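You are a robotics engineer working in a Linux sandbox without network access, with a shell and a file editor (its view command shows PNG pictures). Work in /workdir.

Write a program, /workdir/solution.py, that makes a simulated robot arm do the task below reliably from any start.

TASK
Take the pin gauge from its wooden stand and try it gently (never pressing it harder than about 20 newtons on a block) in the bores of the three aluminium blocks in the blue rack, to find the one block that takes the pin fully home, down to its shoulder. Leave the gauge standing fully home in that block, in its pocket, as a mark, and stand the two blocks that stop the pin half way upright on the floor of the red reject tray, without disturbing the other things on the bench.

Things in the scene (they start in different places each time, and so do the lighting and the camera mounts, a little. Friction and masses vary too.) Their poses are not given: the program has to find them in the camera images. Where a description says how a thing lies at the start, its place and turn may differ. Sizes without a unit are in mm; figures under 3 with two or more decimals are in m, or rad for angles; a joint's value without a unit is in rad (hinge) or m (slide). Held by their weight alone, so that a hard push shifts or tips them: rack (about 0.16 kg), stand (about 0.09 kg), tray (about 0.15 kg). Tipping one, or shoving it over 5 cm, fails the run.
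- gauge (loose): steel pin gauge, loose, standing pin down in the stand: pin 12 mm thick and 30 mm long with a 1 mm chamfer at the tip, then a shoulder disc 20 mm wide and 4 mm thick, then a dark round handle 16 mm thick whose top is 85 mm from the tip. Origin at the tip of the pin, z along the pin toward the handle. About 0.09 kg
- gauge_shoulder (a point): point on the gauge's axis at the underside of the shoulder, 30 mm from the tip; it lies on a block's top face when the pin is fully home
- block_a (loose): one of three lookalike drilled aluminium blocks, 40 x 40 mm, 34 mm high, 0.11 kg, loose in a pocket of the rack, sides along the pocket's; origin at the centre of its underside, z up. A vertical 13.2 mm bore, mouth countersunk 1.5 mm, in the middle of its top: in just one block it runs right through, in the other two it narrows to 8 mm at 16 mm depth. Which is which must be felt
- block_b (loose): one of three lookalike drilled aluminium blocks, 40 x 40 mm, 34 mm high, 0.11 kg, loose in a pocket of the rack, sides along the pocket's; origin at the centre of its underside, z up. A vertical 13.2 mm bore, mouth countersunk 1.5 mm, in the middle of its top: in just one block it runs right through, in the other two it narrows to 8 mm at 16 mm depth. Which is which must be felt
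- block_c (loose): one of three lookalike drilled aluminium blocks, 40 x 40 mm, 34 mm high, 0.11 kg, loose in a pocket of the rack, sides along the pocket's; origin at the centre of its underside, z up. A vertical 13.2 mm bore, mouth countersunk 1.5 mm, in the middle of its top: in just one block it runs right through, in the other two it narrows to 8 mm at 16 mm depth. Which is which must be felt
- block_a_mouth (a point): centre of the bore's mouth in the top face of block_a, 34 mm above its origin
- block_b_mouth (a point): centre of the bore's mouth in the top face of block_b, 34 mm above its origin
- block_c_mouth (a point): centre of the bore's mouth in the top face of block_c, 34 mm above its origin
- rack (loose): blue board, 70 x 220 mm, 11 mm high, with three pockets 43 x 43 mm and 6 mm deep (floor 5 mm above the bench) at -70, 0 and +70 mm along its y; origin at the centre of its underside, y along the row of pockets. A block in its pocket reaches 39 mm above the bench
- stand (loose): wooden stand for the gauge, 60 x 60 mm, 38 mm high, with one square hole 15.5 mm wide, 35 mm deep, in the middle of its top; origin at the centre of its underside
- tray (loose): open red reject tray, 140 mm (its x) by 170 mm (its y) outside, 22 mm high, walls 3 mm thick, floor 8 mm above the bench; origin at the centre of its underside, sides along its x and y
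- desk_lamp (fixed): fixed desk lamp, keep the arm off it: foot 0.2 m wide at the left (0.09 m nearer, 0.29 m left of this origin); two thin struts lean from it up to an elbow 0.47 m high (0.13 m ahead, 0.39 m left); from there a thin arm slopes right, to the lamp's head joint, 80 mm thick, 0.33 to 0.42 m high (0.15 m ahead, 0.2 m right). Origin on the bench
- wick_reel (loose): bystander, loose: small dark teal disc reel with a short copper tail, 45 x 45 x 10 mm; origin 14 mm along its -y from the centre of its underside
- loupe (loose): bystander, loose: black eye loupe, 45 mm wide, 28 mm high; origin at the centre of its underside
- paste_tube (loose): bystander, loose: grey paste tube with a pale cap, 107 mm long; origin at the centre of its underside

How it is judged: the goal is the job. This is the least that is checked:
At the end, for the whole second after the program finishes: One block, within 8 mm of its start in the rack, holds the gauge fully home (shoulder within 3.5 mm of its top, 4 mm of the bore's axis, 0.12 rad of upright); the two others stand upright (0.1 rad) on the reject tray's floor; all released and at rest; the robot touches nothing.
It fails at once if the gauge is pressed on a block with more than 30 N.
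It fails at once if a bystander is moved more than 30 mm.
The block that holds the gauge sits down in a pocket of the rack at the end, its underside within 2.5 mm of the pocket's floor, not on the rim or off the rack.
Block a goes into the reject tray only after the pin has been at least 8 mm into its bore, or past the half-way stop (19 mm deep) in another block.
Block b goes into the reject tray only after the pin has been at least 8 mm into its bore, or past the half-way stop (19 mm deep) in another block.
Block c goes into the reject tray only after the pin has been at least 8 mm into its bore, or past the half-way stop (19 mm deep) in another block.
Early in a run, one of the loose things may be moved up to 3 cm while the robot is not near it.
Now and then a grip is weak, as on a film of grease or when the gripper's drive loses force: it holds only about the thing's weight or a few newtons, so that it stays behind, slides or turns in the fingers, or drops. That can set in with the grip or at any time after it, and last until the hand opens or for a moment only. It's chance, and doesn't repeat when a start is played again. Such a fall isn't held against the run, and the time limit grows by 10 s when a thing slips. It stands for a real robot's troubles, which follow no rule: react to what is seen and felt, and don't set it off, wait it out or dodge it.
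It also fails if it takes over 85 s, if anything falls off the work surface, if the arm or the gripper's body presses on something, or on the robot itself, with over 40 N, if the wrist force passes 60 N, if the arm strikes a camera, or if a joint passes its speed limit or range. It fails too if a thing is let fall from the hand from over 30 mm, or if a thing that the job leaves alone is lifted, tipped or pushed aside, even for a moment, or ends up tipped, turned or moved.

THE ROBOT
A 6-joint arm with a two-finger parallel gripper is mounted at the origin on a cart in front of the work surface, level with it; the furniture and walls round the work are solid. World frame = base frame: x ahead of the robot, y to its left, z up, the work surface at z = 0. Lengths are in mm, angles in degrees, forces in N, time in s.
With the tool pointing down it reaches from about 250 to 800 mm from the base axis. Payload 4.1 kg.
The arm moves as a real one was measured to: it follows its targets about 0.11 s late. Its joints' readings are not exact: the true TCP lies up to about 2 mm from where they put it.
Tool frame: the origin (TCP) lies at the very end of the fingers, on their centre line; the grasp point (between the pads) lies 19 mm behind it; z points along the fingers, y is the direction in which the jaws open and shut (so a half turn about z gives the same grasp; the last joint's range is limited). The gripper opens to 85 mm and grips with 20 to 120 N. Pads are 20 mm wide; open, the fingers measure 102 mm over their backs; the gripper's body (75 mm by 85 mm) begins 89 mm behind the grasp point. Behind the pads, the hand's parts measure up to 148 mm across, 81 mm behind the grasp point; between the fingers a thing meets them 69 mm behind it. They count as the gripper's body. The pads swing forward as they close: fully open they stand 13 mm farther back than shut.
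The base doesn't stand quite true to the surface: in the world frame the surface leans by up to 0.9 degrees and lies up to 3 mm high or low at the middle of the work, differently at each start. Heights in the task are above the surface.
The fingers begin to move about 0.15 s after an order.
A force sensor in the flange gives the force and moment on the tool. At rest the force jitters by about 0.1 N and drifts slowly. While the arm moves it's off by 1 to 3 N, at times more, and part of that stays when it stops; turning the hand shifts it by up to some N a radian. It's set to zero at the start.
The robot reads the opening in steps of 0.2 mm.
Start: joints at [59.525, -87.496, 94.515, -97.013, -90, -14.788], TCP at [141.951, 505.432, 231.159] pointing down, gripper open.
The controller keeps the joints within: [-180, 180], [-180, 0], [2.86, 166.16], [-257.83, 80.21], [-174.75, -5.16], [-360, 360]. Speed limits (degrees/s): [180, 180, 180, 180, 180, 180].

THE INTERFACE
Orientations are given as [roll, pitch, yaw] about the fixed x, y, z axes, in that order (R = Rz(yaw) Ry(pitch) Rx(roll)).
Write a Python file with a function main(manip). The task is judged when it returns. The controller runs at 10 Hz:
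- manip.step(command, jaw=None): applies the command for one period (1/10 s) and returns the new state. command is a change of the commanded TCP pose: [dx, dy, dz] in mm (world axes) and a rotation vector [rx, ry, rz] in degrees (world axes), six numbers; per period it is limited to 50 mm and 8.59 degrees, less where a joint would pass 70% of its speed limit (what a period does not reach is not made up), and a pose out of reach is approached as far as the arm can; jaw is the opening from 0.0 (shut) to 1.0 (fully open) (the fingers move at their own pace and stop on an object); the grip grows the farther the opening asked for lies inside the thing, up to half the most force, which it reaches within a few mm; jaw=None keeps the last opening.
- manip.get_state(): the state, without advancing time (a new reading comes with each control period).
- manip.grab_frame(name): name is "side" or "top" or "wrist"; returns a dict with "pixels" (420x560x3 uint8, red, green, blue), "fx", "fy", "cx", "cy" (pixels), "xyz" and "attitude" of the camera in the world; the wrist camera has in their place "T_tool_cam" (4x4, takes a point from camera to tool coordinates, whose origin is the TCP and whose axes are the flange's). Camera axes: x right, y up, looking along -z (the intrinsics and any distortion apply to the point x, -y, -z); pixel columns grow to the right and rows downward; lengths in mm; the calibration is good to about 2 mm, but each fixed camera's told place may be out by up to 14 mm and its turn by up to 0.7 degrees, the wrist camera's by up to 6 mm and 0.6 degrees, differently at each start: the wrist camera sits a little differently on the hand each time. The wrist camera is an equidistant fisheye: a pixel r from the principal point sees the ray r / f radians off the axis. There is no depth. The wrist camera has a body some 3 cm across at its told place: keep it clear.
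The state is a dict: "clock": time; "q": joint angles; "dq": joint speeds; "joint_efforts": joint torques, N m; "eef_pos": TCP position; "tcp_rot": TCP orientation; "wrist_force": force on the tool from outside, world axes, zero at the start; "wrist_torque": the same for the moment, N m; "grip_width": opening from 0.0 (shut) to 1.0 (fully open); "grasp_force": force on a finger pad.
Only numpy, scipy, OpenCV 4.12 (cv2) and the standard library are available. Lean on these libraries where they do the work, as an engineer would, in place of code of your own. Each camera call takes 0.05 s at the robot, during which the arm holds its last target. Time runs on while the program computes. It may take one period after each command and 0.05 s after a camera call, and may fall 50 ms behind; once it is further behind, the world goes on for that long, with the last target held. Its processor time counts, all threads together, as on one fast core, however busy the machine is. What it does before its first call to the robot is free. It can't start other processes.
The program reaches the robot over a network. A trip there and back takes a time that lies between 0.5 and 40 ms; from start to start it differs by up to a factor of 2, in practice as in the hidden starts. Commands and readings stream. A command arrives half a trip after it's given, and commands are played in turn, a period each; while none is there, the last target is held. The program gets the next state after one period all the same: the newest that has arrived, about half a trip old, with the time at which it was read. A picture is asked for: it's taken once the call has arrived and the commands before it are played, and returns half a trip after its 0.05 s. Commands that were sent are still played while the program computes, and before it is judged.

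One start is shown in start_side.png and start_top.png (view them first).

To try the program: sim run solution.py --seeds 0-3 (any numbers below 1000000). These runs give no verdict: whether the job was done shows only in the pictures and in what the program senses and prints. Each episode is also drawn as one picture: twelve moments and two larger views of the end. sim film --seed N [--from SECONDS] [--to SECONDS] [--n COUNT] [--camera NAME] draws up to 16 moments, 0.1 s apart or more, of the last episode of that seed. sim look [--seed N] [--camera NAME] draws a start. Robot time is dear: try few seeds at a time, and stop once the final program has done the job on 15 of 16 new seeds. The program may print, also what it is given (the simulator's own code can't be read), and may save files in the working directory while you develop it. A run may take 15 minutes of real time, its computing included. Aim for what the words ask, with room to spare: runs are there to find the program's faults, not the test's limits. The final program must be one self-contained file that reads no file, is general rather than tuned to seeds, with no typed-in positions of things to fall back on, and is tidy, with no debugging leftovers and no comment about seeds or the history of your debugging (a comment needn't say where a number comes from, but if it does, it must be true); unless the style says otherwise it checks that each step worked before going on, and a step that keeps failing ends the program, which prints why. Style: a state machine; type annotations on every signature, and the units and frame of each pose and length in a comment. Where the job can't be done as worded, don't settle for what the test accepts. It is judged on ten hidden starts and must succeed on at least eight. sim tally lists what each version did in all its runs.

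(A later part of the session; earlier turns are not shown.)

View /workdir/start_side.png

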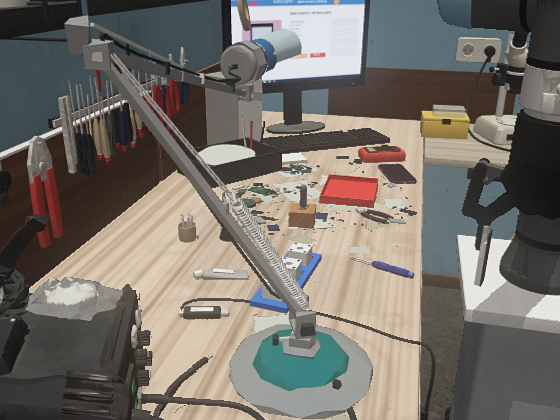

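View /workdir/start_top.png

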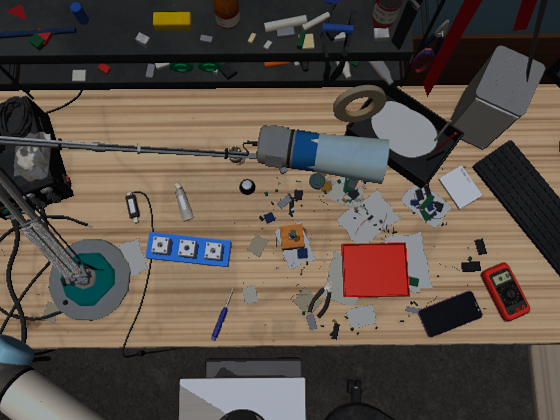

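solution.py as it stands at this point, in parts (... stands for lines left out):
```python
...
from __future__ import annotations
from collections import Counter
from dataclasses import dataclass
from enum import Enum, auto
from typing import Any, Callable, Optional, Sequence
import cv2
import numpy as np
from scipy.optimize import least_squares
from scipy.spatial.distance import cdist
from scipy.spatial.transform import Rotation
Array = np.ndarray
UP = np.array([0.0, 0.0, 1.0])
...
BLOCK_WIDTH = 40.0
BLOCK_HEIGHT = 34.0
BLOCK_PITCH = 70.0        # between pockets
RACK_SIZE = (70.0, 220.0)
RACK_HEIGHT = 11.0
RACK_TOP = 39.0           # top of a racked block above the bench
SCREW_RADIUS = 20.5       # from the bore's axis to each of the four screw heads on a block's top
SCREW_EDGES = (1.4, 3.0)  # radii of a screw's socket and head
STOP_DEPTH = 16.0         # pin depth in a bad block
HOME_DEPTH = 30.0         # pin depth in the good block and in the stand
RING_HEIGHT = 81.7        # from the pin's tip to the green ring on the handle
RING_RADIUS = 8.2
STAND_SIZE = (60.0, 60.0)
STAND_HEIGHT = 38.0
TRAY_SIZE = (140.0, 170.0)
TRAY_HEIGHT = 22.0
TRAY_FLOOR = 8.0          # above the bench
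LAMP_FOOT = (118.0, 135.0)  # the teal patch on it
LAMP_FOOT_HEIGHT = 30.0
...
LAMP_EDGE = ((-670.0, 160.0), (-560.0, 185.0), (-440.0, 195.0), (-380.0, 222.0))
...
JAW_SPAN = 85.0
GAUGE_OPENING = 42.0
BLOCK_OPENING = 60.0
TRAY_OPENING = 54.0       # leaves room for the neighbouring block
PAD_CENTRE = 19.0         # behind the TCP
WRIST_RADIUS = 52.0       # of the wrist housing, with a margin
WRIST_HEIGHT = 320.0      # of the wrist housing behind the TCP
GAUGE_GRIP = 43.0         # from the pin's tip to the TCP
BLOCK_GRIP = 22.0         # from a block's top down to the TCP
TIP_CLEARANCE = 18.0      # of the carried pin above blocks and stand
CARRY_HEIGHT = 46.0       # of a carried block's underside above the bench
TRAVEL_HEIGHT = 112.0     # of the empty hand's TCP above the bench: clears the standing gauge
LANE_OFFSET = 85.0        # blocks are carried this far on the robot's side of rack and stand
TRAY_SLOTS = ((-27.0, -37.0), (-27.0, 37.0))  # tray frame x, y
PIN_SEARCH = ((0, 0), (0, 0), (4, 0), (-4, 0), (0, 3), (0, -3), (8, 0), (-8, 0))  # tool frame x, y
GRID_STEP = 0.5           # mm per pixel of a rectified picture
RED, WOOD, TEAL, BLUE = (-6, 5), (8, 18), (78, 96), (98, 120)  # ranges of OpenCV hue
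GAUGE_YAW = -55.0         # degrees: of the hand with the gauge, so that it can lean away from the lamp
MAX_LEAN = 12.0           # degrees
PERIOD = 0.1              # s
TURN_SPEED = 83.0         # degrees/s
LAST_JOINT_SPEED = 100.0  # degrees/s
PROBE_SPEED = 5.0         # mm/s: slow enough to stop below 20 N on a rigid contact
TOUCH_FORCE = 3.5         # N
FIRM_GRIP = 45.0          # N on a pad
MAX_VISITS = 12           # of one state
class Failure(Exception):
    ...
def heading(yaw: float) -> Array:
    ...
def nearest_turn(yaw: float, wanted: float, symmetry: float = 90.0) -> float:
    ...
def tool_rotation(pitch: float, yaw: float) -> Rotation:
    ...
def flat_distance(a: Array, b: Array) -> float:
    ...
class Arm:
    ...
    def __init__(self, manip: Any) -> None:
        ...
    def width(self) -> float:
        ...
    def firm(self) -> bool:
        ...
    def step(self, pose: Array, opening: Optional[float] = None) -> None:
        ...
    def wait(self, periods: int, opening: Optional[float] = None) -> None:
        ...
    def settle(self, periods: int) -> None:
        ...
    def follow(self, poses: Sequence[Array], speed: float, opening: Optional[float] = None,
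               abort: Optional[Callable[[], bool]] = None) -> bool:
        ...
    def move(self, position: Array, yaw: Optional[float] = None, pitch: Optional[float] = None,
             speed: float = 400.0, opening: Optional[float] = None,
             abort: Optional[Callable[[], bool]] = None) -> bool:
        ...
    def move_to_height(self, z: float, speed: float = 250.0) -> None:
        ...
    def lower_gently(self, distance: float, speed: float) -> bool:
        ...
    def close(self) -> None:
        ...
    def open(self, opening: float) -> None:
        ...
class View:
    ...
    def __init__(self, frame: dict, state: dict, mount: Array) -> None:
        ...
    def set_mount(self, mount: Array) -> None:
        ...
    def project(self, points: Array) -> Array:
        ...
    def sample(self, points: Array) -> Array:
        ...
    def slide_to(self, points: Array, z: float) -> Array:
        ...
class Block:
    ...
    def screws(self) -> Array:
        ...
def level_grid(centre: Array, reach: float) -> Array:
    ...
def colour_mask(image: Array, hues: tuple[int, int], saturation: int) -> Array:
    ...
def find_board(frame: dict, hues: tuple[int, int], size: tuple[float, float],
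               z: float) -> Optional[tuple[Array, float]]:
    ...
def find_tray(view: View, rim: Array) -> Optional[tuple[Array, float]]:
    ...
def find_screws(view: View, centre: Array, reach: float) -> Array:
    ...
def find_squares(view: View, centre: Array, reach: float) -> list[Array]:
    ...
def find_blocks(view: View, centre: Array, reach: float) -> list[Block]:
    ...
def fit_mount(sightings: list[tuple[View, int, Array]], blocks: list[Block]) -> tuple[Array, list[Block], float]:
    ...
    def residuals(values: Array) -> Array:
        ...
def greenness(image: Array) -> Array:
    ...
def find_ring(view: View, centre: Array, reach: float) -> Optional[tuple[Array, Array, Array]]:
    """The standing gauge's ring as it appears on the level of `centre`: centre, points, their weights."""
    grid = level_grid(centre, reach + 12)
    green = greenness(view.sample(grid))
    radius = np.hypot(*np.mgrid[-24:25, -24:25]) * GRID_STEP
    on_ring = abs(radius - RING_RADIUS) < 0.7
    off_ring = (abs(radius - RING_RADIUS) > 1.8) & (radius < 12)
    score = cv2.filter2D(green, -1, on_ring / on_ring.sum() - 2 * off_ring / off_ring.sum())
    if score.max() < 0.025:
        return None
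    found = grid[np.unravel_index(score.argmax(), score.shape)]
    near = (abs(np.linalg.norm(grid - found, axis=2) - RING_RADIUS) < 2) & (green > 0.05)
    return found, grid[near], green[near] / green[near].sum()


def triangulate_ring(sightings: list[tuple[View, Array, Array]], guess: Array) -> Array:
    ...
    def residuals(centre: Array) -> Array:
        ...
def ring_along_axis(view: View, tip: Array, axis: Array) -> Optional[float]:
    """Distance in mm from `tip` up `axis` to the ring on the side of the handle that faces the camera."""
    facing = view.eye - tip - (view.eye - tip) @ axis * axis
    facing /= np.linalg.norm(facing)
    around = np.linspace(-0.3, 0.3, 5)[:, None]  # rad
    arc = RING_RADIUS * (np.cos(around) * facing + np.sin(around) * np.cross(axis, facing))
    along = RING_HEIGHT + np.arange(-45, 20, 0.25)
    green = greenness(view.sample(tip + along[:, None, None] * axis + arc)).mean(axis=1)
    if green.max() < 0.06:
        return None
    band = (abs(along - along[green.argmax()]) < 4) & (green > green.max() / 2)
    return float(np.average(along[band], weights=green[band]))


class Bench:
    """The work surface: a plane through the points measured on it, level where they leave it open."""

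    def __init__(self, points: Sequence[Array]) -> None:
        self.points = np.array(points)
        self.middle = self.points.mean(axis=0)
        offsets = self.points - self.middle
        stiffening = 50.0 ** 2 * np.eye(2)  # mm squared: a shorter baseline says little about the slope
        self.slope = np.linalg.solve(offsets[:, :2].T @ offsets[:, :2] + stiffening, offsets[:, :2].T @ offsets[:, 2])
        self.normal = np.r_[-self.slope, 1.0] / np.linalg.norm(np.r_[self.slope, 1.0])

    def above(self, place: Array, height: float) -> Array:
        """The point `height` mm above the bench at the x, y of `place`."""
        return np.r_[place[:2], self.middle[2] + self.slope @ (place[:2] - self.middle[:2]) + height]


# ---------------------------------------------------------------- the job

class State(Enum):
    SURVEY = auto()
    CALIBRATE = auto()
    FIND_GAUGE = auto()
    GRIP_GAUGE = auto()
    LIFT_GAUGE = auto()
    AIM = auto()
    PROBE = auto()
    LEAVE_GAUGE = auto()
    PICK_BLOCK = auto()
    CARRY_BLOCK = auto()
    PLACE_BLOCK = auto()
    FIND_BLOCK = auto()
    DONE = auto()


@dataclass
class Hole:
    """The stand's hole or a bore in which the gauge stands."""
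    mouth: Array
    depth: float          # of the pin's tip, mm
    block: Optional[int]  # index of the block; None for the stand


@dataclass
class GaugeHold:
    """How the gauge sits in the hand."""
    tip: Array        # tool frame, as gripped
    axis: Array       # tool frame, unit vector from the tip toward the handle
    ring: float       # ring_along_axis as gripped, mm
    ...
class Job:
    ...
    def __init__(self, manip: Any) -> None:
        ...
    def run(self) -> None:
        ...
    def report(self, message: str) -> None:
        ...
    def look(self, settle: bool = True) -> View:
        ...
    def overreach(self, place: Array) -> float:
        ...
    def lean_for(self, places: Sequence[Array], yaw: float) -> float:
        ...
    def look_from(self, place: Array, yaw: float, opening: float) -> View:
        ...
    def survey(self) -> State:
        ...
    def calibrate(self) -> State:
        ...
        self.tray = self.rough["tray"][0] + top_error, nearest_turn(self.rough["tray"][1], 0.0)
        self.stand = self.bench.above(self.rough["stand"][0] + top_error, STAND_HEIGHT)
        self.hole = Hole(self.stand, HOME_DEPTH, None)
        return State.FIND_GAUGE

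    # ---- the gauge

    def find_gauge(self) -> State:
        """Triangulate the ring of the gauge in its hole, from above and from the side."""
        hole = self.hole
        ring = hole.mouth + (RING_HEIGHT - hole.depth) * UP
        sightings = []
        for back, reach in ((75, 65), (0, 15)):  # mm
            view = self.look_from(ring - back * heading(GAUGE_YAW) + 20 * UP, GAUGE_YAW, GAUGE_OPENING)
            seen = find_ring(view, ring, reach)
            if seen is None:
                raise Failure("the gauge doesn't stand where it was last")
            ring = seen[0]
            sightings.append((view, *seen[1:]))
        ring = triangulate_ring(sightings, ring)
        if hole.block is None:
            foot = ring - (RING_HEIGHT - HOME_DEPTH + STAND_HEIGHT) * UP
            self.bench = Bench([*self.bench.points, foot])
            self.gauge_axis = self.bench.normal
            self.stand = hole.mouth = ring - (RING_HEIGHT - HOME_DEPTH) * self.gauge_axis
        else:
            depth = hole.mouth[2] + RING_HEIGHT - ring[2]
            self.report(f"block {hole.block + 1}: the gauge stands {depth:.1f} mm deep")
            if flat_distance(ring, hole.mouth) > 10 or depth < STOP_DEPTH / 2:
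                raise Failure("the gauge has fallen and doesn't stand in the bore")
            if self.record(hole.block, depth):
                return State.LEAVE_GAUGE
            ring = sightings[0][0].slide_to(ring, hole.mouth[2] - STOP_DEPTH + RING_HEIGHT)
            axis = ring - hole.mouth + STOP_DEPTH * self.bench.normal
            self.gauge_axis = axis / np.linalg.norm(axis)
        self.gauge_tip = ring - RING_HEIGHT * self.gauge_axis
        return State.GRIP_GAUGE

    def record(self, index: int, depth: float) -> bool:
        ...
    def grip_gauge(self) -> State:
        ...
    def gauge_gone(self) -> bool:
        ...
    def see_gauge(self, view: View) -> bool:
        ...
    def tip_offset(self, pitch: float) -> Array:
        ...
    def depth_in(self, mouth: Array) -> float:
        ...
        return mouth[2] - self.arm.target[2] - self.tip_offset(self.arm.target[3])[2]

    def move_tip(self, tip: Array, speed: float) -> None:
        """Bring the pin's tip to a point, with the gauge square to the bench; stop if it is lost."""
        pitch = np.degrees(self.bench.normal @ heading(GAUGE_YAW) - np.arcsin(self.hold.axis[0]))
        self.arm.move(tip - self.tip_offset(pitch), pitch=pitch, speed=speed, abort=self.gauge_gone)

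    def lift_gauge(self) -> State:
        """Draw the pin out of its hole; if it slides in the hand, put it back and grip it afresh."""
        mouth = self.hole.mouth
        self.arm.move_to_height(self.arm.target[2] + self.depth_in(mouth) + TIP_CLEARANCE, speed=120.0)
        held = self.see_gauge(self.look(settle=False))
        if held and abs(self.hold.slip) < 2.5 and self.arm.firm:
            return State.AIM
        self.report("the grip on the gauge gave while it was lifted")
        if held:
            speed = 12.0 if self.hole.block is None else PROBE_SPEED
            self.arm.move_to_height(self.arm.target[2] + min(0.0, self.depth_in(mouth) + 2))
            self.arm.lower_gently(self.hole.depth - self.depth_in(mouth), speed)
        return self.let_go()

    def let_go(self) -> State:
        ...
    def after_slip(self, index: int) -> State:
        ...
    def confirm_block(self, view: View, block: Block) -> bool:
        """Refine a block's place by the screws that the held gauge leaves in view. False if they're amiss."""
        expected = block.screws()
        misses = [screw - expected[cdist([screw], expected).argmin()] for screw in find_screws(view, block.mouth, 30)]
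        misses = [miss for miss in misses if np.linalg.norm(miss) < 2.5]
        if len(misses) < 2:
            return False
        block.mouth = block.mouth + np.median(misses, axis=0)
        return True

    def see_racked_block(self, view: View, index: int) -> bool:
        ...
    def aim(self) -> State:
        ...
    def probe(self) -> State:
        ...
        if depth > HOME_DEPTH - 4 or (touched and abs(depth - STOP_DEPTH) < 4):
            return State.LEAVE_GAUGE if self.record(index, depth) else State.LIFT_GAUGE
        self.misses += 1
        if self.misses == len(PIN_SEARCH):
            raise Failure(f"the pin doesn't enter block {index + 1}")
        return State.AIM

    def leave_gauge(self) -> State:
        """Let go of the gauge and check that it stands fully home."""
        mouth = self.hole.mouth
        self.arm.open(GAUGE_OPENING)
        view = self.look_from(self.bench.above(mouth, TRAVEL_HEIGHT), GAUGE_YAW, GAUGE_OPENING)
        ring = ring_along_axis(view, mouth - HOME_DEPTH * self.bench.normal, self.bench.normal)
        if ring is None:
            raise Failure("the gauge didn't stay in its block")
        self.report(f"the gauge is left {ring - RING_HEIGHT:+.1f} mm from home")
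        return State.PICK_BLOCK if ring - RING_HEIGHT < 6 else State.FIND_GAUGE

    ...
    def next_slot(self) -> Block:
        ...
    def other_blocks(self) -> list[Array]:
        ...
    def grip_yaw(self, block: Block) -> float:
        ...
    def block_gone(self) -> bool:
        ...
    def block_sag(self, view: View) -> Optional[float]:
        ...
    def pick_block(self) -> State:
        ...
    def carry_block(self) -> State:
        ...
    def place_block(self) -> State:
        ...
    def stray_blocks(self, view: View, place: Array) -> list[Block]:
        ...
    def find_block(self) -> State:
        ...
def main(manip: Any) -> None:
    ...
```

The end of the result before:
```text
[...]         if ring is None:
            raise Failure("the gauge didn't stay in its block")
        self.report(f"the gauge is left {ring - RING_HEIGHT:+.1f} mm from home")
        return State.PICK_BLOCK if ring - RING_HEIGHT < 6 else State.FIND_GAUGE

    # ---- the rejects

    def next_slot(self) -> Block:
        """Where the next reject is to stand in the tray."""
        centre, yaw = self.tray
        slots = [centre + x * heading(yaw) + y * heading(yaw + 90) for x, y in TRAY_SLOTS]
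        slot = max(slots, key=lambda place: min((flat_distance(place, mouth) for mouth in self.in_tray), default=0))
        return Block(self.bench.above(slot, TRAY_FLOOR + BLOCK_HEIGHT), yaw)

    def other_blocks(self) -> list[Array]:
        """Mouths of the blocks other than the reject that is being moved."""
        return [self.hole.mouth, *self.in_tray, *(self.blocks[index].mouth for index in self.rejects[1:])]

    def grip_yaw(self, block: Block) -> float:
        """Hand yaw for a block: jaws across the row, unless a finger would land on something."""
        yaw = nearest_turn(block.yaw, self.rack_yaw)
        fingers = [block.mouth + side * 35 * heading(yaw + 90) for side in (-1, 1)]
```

```bash
cd /workdir; python3 - <<'E'
s=open('solution.py').read()
a='''            self.stand = hole.mouth = ring - (RING_HEIGHT - HOME_DEPTH) * self.gauge_axis
'''
assert a in s
s=s.replace(a,a+'''            # Rack or stand may have been moved since the top picture: trust the one that puts the lamp nearer.
            self.lamp[0] = min(self.lamp[0], self.rough["lamp"][0][0] + self.stand[0] - self.rough["stand"][0][0])
''')
s=s.replace('''    tip: Array        # tool frame, as gripped
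    axis: Array       # tool frame, unit vector from the tip toward the handle
    ring: float       # ring''','''    tip: Array         # tool frame, as gripped
    axis: Array        # tool frame, unit vector from the tip toward the handle
    ring: float        # ring''')
s=s.replace('''        misses = [screw - expected[cdist([screw], expected).argmin()] for screw in find_screws(view, block.mouth, 30)]
        misses = [miss for miss in misses if np.linalg.norm(miss) < 2.5]
        if len(misses) < 2:
            return False
        block.mouth = block.mouth + np.median(misses, axis=0)''','''        shifts = [screw - expected[cdist([screw], expected).argmin()] for screw in find_screws(view, block.mouth, 30)]
        shifts = [shift for shift in shifts if np.linalg.norm(shift) < 2.5]
        if len(shifts) < 2:
            return False
        block.mouth = block.mouth + np.median(shifts, axis=0)''')
open('solution.py','w').write(s)
E
cat > dev/marg.py <<'E'
import sys;sys.path.insert(0,'.')
from solution import *
import pickle,glob
for p in sorted(glob.glob('dev/log_*')):
    log=pickle.load(open(p,'rb'));o=[];k=0
    for n,f,s,m in log['frames']:
        if n!='wrist':continue
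        v=View(f,s,log['mount'])
        if m=='find_gauge' and k<2:
            c=v.tcp+v.tool_rot@[75*(1-k),0,19];k+=1
            grid=level_grid(c,77);g=greenness(v.sample(grid));r=np.hypot(*np.mgrid[-24:25,-24:25])/2
            on=abs(r-8.2)<.7;off=(abs(r-8.2)>1.8)&(r<12);sc=cv2.filter2D(g,-1,on/on.sum()-2*off/off.sum())
            i=np.unravel_index(sc.argmax(),sc.shape);o.append('%.3f/%.3f'%(sc.max(),sc[np.linalg.norm(grid-grid[i],axis=2)>10].max()))
        if m in('probe','aim','lift_gauge','leave_gauge'):
            z=np.arange(-50,35,.25);P=np.stack([np.stack([z*0+8,z*0+y,z],-1) for y in(-2,-1,0,1,2)],1)
            o.append('%.2f'%greenness(v.sample(v.tcp+P@v.tool_rot.T)).mean(1).max())
    print(p[8:14],*o[:2],'min inhand',min(o[2:]))
E
python3 dev/marg.py
```

```text
252796 0.118/0.015 0.137/0.032 min inhand 0.30
255032 0.125/0.034 0.119/0.022 min inhand 0.30
267243 0.132/0.014 0.131/0.024 min inhand 0.30
271920 0.133/0.019 0.128/0.021 min inhand 0.30
273150 0.136/0.015 0.125/0.025 min inhand 0.30
275316 0.139/0.028 0.128/0.023 min inhand 0.30
275479 0.094/0.045 0.120/0.023 min inhand 0.30
284249 0.091/0.013 0.065/0.020 min inhand 0.17
286778 0.112/0.034 0.129/0.024 min inhand 0.30
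295020 0.112/0.012 0.130/0.020 min inhand 0.30
296568 0.110/0.018 0.122/0.021 min inhand 0.30
302491 0.113/0.021 0.105/0.073 min inhand 0.24
303095 0.088/0.032 0.109/0.021 min inhand 0.29
303896 0.071/0.011 0.125/0.025 min inhand 0.30
```

```bash
cd /workdir; python3 - <<'E'
s=open('solution.py').read()
a='''    green = greenness(view.sample(grid))
    radius ='''
assert a in s
s=s.replace(a,'''    image = view.sample(grid)
    green = greenness(image)
    radius =''')
a='''    if score.max() < 0.025:'''
s=s.replace(a,'''    saturation = cv2.cvtColor(image, cv2.COLOR_RGB2HSV)[..., 1].astype(np.float32) / 255
    score -= 0.1 * cv2.blur(saturation, (17, 17))  # the handle's top is grey
    if score.max() < 0.02:''')
open('solution.py','w').write(s)
m=open('dev/marg.py').read()
m=m.replace("            i=np.unravel","            sc-=0.1*cv2.blur(cv2.cvtColor(v.sample(grid),cv2.COLOR_RGB2HSV)[...,1].astype('f4')/255,(17,17))\n            i=np.unravel")
open('dev/marg.py','w').write(m)
E
python3 dev/marg.py; sim run solution.py --seeds 200-207
```

```text
252796 0.113/0.000 0.131/0.018 min inhand 0.30
255032 0.121/0.009 0.114/0.016 min inhand 0.30
267243 0.128/0.000 0.128/0.016 min inhand 0.30
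271920 0.132/0.000 0.125/0.015 min inhand 0.30
273150 0.130/0.004 0.118/0.017 min inhand 0.30
275316 0.136/0.004 0.121/0.015 min inhand 0.30
275479 0.086/0.019 0.116/0.014 min inhand 0.30
284249 0.084/-0.000 0.052/0.004 min inhand 0.17
286778 0.107/0.017 0.123/0.017 min inhand 0.30
295020 0.107/-0.010 0.125/0.014 min inhand 0.30
296568 0.104/-0.004 0.117/0.016 min inhand 0.30
302491 0.109/0.005 0.097/0.057 min inhand 0.24
303095 0.086/0.006 0.103/0.013 min inhand 0.29
303896 0.060/0.000 0.119/0.008 min inhand 0.30
seed 200: ran (47.88 s, 0.49 s of it while the program computed)
  peaks (forces smoothed over 0.04 s; joint_speed as a share of its limit): {'wrist_N': 15.93, 'joint_speed': 0.57}
  printed:
     16.0 s  block 1: the pin goes 16.8 mm deep
     25.2 s  block 2: the pin goes 30.1 mm deep
     26.8 s  the gauge is left +0.2 mm from home
     36.1 s  block 1 stands in the tray
     46.4 s  block 3 stands in the tray
     46.4 s  done
seed 201: ran (41.82 s, 0.49 s of it while the program computed)
  peaks (forces smoothed over 0.04 s; joint_speed as a share of its limit): {'wrist_N': 14.84, 'joint_speed': 0.57}
  printed:
     18.7 s  block 1: the pin goes 29.8 mm deep
     20.3 s  the gauge is left -0.4 mm from home
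     29.7 s  block 2 stands in the tray
     40.3 s  block 3 stands in the tray
     40.3 s  done
seed 202: ran (50.44 s, 0.56 s of it while the program computed)
  peaks (forces smoothed over 0.04 s; joint_speed as a share of its limit): {'wrist_N': 13.58, 'joint_speed': 0.56}
  printed:
     15.3 s  the gauge has slipped at block 1
     17.6 s  block 1: the gauge stands 16.5 mm deep
     28.0 s  block 2: the pin goes 30.3 mm deep
     29.6 s  the gauge is left -1.8 mm from home
     38.6 s  block 1 stands in the tray
     49.0 s  block 3 stands in the tray
     49.0 s  done
seed 203: ran (54.68 s, 0.52 s of it while the program computed)
  peaks (forces smoothed over 0.04 s; joint_speed as a share of its limit): {'wrist_N': 15.34, 'joint_speed': 0.57}
  printed:
     16.2 s  block 1: the pin goes 16.8 mm deep
     22.7 s  block 2: the pin goes 16.7 mm deep
     32.0 s  block 3: the pin goes 30.6 mm deep
     33.6 s  the gauge is left +0.1 mm from home
     42.9 s  block 1 stands in the tray
     53.2 s  block 2 stands in the tray
     53.2 s  done
seed 204: ran (42.42 s, 0.39 s of it while the program computed)
  peaks (forces smoothed over 0.04 s; joint_speed as a share of its limit): {'wrist_N': 15.9, 'joint_speed': 0.57}
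  printed:
     19.2 s  block 1: the pin goes 30.7 mm deep
     20.8 s  the gauge is left -1.5 mm from home
     30.3 s  block 2 stands in the tray
     40.9 s  block 3 stands in the tray
     40.9 s  done
seed 205: ran (42.35 s, 0.57 s of it while the program computed)
  peaks (forces smoothed over 0.04 s; joint_speed as a share of its limit): {'wrist_N': 13.79, 'joint_speed': 0.56}
  printed:
     18.8 s  block 1: the pin goes 30.6 mm deep
     20.4 s  the gauge is left -0.9 mm from home
     30.1 s  block 2 stands in the tray
     40.9 s  block 3 stands in the tray
     40.9 s  done
seed 206: ran (42.74 s, 0.62 s of it while the program computed)
  peaks (forces smoothed over 0.04 s; joint_speed as a share of its limit): {'wrist_N': 12.96, 'joint_speed': 0.56}
  printed:
     18.5 s  the gauge has slipped at block 1
     21.0 s  block 1: the gauge stands 30.3 mm deep
     21.8 s  the gauge is left -0.3 mm from home
     31.1 s  block 2 stands in the tray
     41.2 s  block 3 stands in the tray
     41.2 s  done
seed 207: ran (47.23 s, 0.56 s of it while the program computed)
  peaks (forces smoothed over 0.04 s; joint_speed as a share of its limit): {'wrist_N': 15.17, 'joint_speed': 0.54}
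  printed:
     19.2 s  block 1: the pin goes 30.2 mm deep
     20.8 s  the gauge is left -0.7 mm from home
     23.8 s  the block slipped while it was lifted
     35.1 s  block 2 stands in the tray
     45.7 s  block 3 stands in the tray
     45.7 s  done
seed 200 drawn, picture: /workdir/pics/film_45_200.png
seed 201 drawn, picture: /workdir/pics/film_45_201.png
seed 202 drawn, picture: /workdir/pics/film_45_202.png
seed 203 drawn, picture: /workdir/pics/film_45_203.png
seed 204 drawn, picture: /workdir/pics/film_45_204.png
seed 205 drawn, picture: /workdir/pics/film_45_205.png
seed 206 drawn, picture: /workdir/pics/film_45_206.png
seed 207 drawn, picture: /workdir/pics/film_45_207.png
8 run
```

```bash
cd /workdir; sim run solution.py --seeds 208-215 | grep -v drawn; python3 - <<'E'
import cv2,glob,numpy as np
for k,rng in enumerate([range(200,208),range(208,216)]):
    T=[]
    for s in rng:
        p=sorted(glob.glob(f'pics/film_*_{s}.png'))[-1];im=cv2.imread(p)[675:]
        t=np.hstack([im[130:400,0:450],im[130:400,720:1070]]);cv2.putText(t,str(s),(5,25),0,0.8,(0,255,255),2);T.append(t)
    cv2.imwrite(f'm{k}.png',np.vstack([np.hstack(T[i:i+2]) for i in range(0,8,2)]))
E
```

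View /workdir/m0.png

View /workdir/m1.png

```text
seed 208: ran (58.53 s, 0.52 s of it while the program computed)
  peaks (forces smoothed over 0.04 s; joint_speed as a share of its limit): {'wrist_N': 14.83, 'joint_speed': 0.58}
  printed:
     16.3 s  block 1: the pin goes 16.8 mm deep
     22.8 s  block 2: the pin goes 16.7 mm deep
     32.1 s  block 3: the pin goes 30.7 mm deep
     33.6 s  the gauge is left -1.2 mm from home
     43.0 s  block 1 stands in the tray
     47.1 s  the block slipped while it was lifted
     57.0 s  block 2 stands in the tray
     57.0 s  done
seed 209: ran (43.5 s, 0.55 s of it while the program computed)
  peaks (forces smoothed over 0.04 s; joint_speed as a share of its limit): {'wrist_N': 12.71, 'joint_speed': 0.56}
  printed:
     19.7 s  block 1: the pin goes 30.8 mm deep
     21.3 s  the gauge is left -1.2 mm from home
     31.2 s  block 2 stands in the tray
     42.0 s  block 3 stands in the tray
     42.0 s  done
seed 210: ran (55.61 s, 0.52 s of it while the program computed)
  peaks (forces smoothed over 0.04 s; joint_speed as a share of its limit): {'wrist_N': 12.8, 'joint_speed': 0.56}
  printed:
     16.9 s  block 1: the pin goes 18.3 mm deep
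     23.7 s  block 2: the pin goes 17.7 mm deep
     33.1 s  block 3: the pin goes 31.1 mm deep
     34.7 s  the gauge is left -1.0 mm from home
     44.0 s  block 1 stands in the tray
     54.1 s  block 2 stands in the tray
     54.1 s  done
seed 211: ran (54.01 s, 0.41 s of it while the program computed)
  peaks (forces smoothed over 0.04 s; joint_speed as a share of its limit): {'wrist_N': 13.51, 'joint_speed': 0.56}
  printed:
     18.5 s  block 1: the pin goes 30.7 mm deep
     20.1 s  the gauge is left -1.5 mm from home
     23.1 s  the block slipped while it was lifted
     28.1 s  the block slipped while it was lifted
     38.4 s  block 2 stands in the tray
     42.7 s  the block slipped while it was lifted
     52.5 s  block 3 stands in the tray
     52.5 s  done
seed 212: ran (48.11 s, 0.43 s of it while the program computed)
  peaks (forces smoothed over 0.04 s; joint_speed as a share of its limit): {'wrist_N': 12.96, 'joint_speed': 0.54}
  printed:
     16.5 s  block 1: the pin goes 16.8 mm deep
     25.8 s  block 2: the pin goes 30.7 mm deep
     27.4 s  the gauge is left +0.0 mm from home
     36.5 s  block 1 stands in the tray
     46.6 s  block 3 stands in the tray
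     46.6 s  done
seed 213: ran (54.1 s, 0.35 s of it while the program computed)
  peaks (forces smoothed over 0.04 s; joint_speed as a share of its limit): {'wrist_N': 12.08, 'joint_speed': 0.55}
  printed:
     16.2 s  block 1: the pin goes 16.7 mm deep
     22.7 s  block 2: the pin goes 16.7 mm deep
     31.9 s  block 3: the pin goes 30.7 mm deep
     33.5 s  the gauge is left -0.8 mm from home
     42.7 s  block 1 stands in the tray
     52.6 s  block 2 stands in the tray
     52.6 s  done
seed 214: ran (42.9 s, 0.48 s of it while the program computed)
  peaks (forces smoothed over 0.04 s; joint_speed as a share of its limit): {'wrist_N': 14.36, 'joint_speed': 0.53}
  printed:
     19.9 s  block 1: the pin goes 30.7 mm deep
     21.5 s  the gauge is left -1.0 mm from home
     30.8 s  block 2 stands in the tray
     41.4 s  block 3 stands in the tray
     41.4 s  done
seed 215: ran (59.51 s, 0.51 s of it while the program computed)
  peaks (forces smoothed over 0.04 s; joint_speed as a share of its limit): {'wrist_N': 15.58, 'joint_speed': 0.54}
  printed:
     15.8 s  block 1: the pin goes 16.7 mm deep
     22.3 s  block 2: the pin goes 16.7 mm deep
     31.6 s  block 3: the pin goes 30.2 mm deep
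     33.1 s  the gauge is left -0.2 mm from home
     36.2 s  the block slipped while it was lifted
     47.6 s  block 1 stands in the tray
     58.0 s  block 2 stands in the tray
     58.0 s  done
8 run
```

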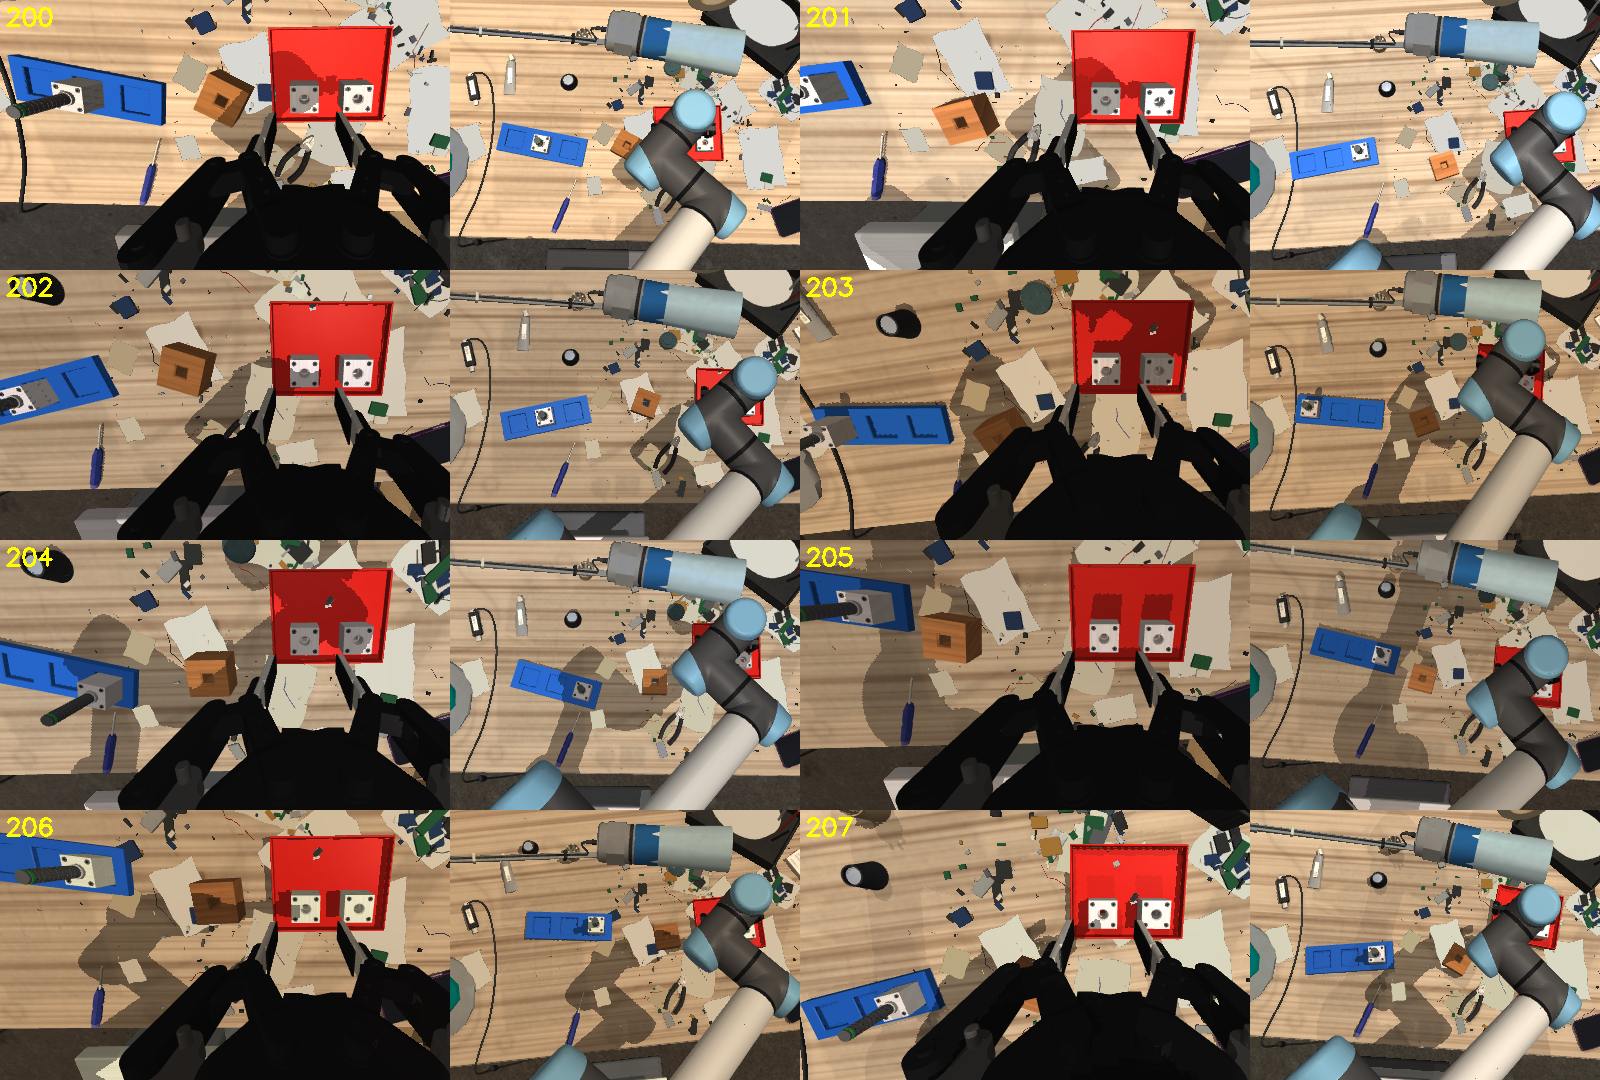

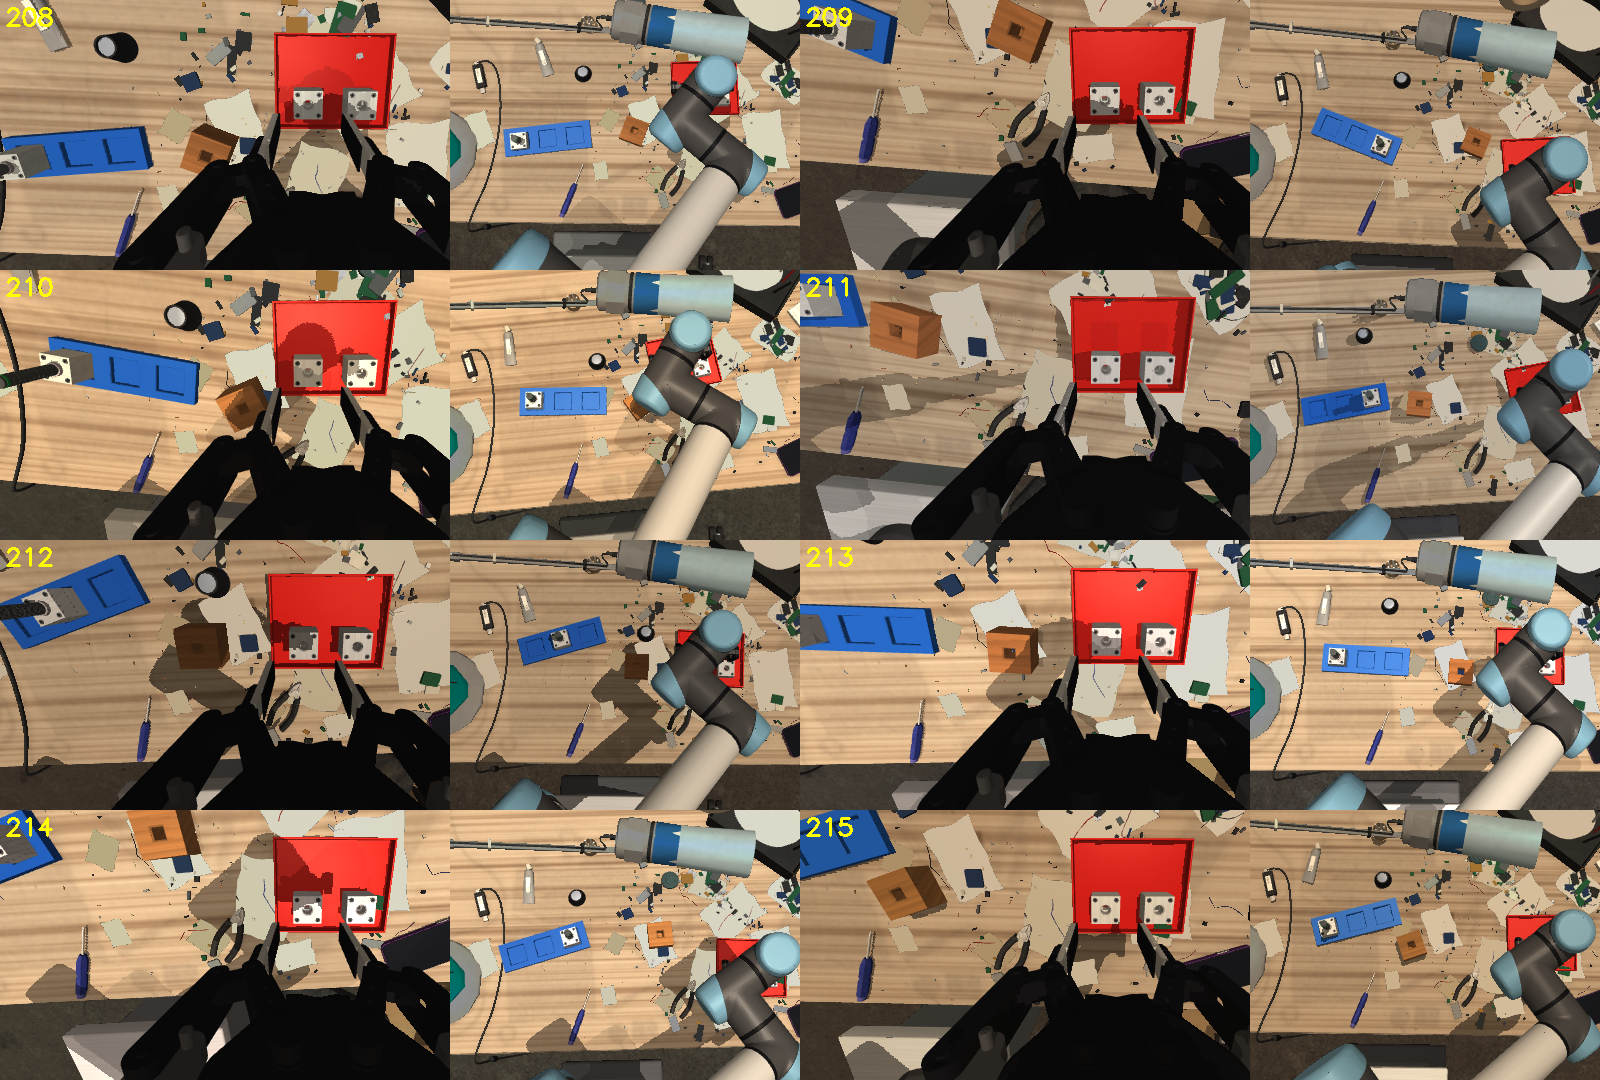

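```bash
cd /workdir; python3 - <<'E'
import subprocess,cv2,numpy as np
T=[]
for s,t in [(211,23.1),(211,28.1),(211,42.7),(207,23.8),(208,47.1),(215,36.2)]:
    o=subprocess.run(f'sim film --seed {s} --from {t-0.9:.1f} --to {t:.1f} --n 4 --camera wrist',shell=True,capture_output=True,text=True).stdout.split()[-1]
    im=cv2.imread(o);print(o,im.shape);T.append(im)
cv2.imwrite('m.png',np.vstack(T))
E
sim tally | tail -8
```

View /workdir/m.png

```text
/workdir/pics/part_3_211.png (900, 1200, 3)
/workdir/pics/part_4_211.png (900, 1200, 3)
/workdir/pics/part_5_211.png (900, 1200, 3)
/workdir/pics/part_6_207.png (900, 1200, 3)
/workdir/pics/part_7_208.png (900, 1200, 3)
/workdir/pics/part_8_215.png (900, 1200, 3)
version 5, dev/run.py: 3 runs, on seeds 0-2; peak wrist force 18 N, highest fall 0 mm, largest shift of a thing to be left alone 4 mm
version 6, dev/run.py: 10 runs, on seeds 2-11; peak wrist force 17 N, highest fall 0 mm, largest shift of a thing to be left alone 0 mm
version 7, dev/run.py: 3 runs, on seeds 11-13; peak wrist force 21 N, highest fall 0 mm, largest shift of a thing to be left alone 0 mm
version 8, dev/run.py: 1 runs, on seeds 3; peak wrist force 6 N, highest fall 28 mm, largest shift of a thing to be left alone 24 mm
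version 9, dev/run.py: 1 runs, on seeds 3; peak wrist force 11 N, highest fall 33 mm, largest shift of a thing to be left alone 22 mm
version 10, dev/run.py: 2 runs, on seeds 5-6; peak wrist force 20 N, highest fall 26 mm, largest shift of a thing to be left alone 0 mm
version 11, dev/run.py: 1 runs, on seeds 5; peak wrist force 14 N, highest fall 25 mm, largest shift of a thing to be left alone 2 mm
version 12, solution.py as it stands: 16 runs, on seeds 200-215; peak wrist force 16 N, highest fall 0 mm, largest shift of a thing to be left alone 0 mm
```

```text
read_image /workdir/m.png failed: ret.returncode=1, ret.stderr=b'convert: the picture is 1200x5400 pixels; each side may be at most 4096\n'
```

```bash
cd /workdir; python3 - <<'E'
import cv2,glob,numpy as np
R=[]
for p in ['3_211','4_211','5_211','6_207','7_208','8_215']:
    im=cv2.imread(f'pics/part_{p}.png')
    R.append(np.hstack([cv2.resize(im[y+190:y+310,x+220:x+380],None,fx=2.2,fy=2.2,interpolation=cv2.INTER_CUBIC) for y in(0,450) for x in(0,600)]))
cv2.imwrite('m.png',np.vstack(R))
E
```

View /workdir/m.png

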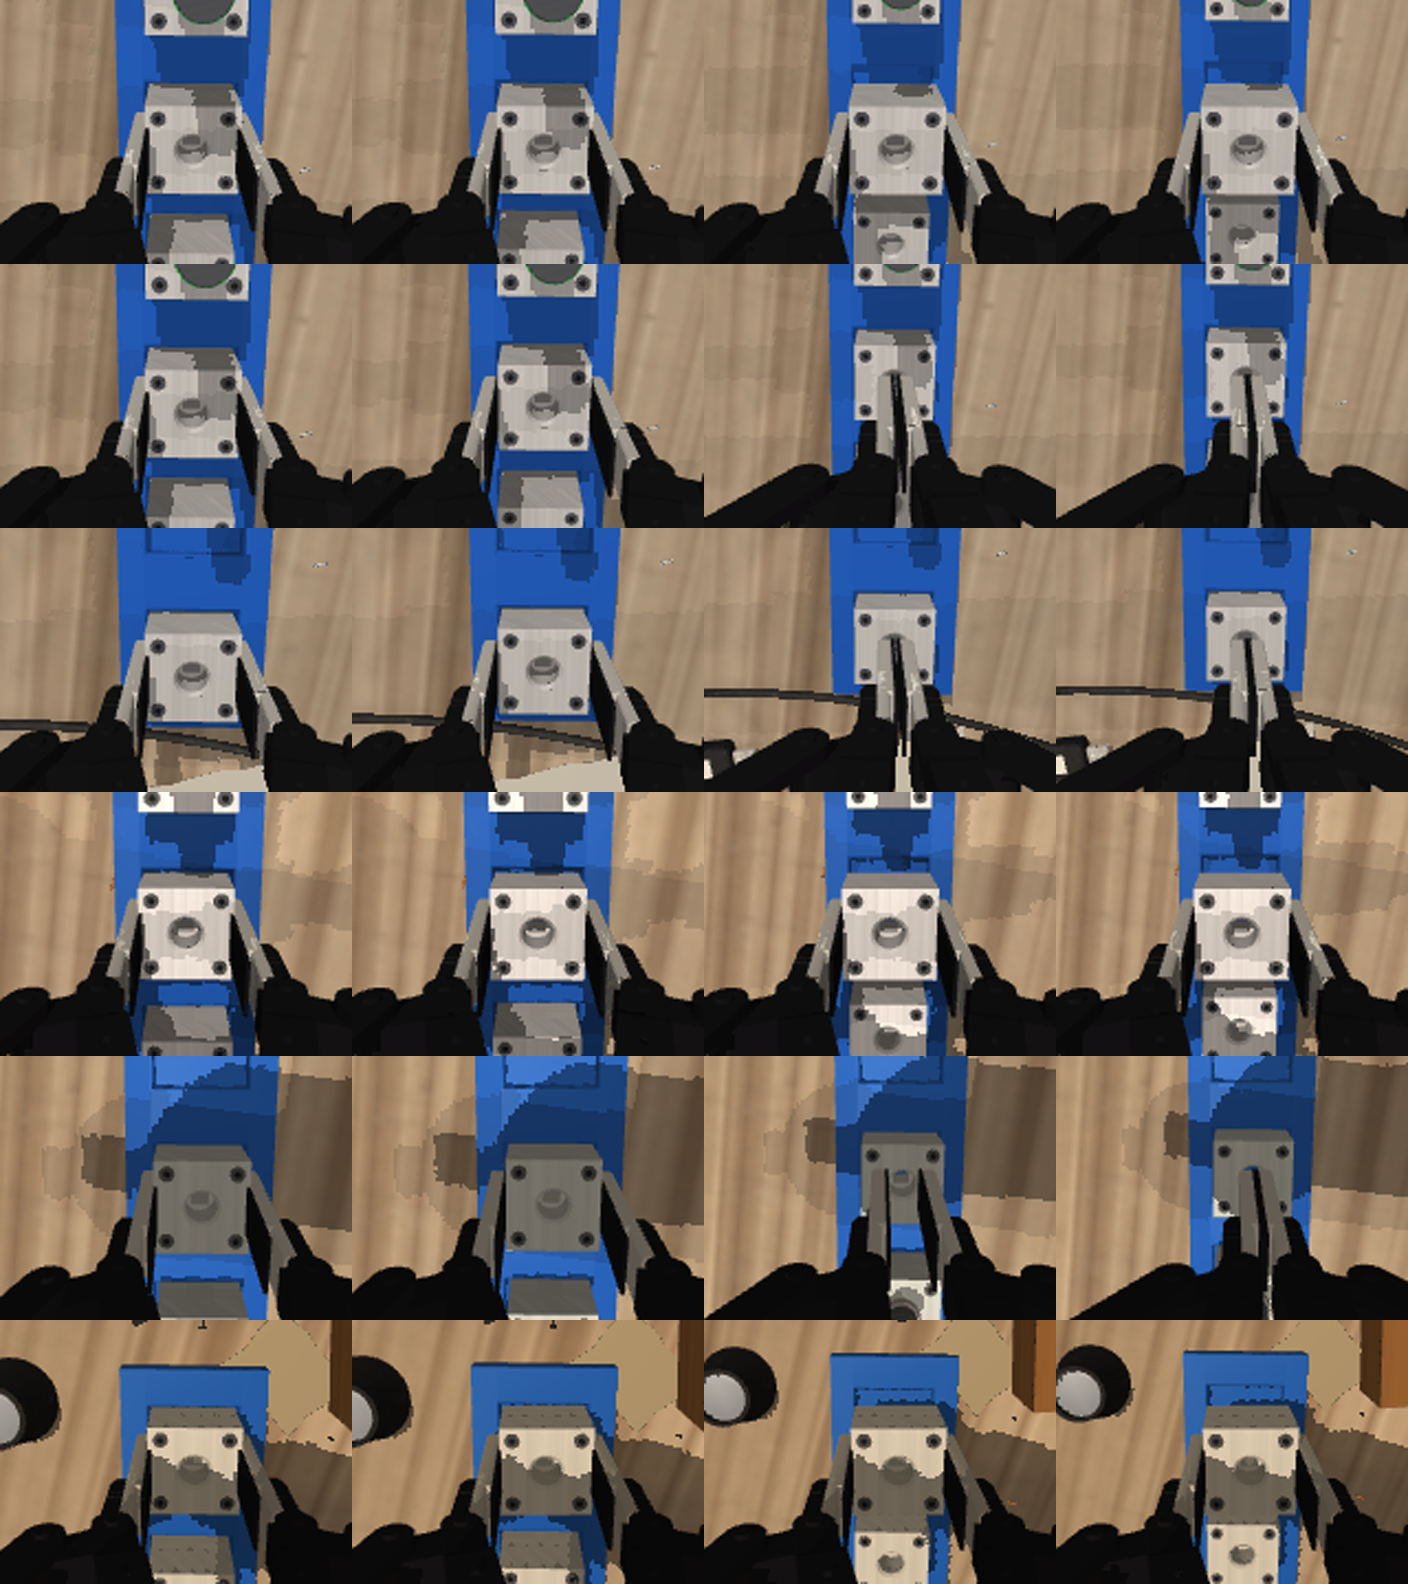

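```bash
cd /workdir; python3 - <<'E'
import ast,re
src=open('solution.py').read();t=ast.parse(src)
print('unannotated:',[f.name for f in ast.walk(t) if isinstance(f,ast.FunctionDef) and (f.returns is None or any(a.annotation is None and a.arg!='self' for a in f.args.args))])
print('unused consts:',[n for n in re.findall(r'^([A-Z_]+) =',src,re.M) if len(re.findall(r'\b'+n+r'\b',src))<2])
print('leftovers:',re.findall(r'seed|pickle|debug|TODO',src),len(src.splitlines()),'lines')
E
sim tally | tail -1
```

```text
unannotated: []
unused consts: []
leftovers: [] 918 lines
version 12, solution.py as it stands: 16 runs, on seeds 200-215; peak wrist force 16 N, highest fall 0 mm, largest shift of a thing to be left alone 0 mm
```

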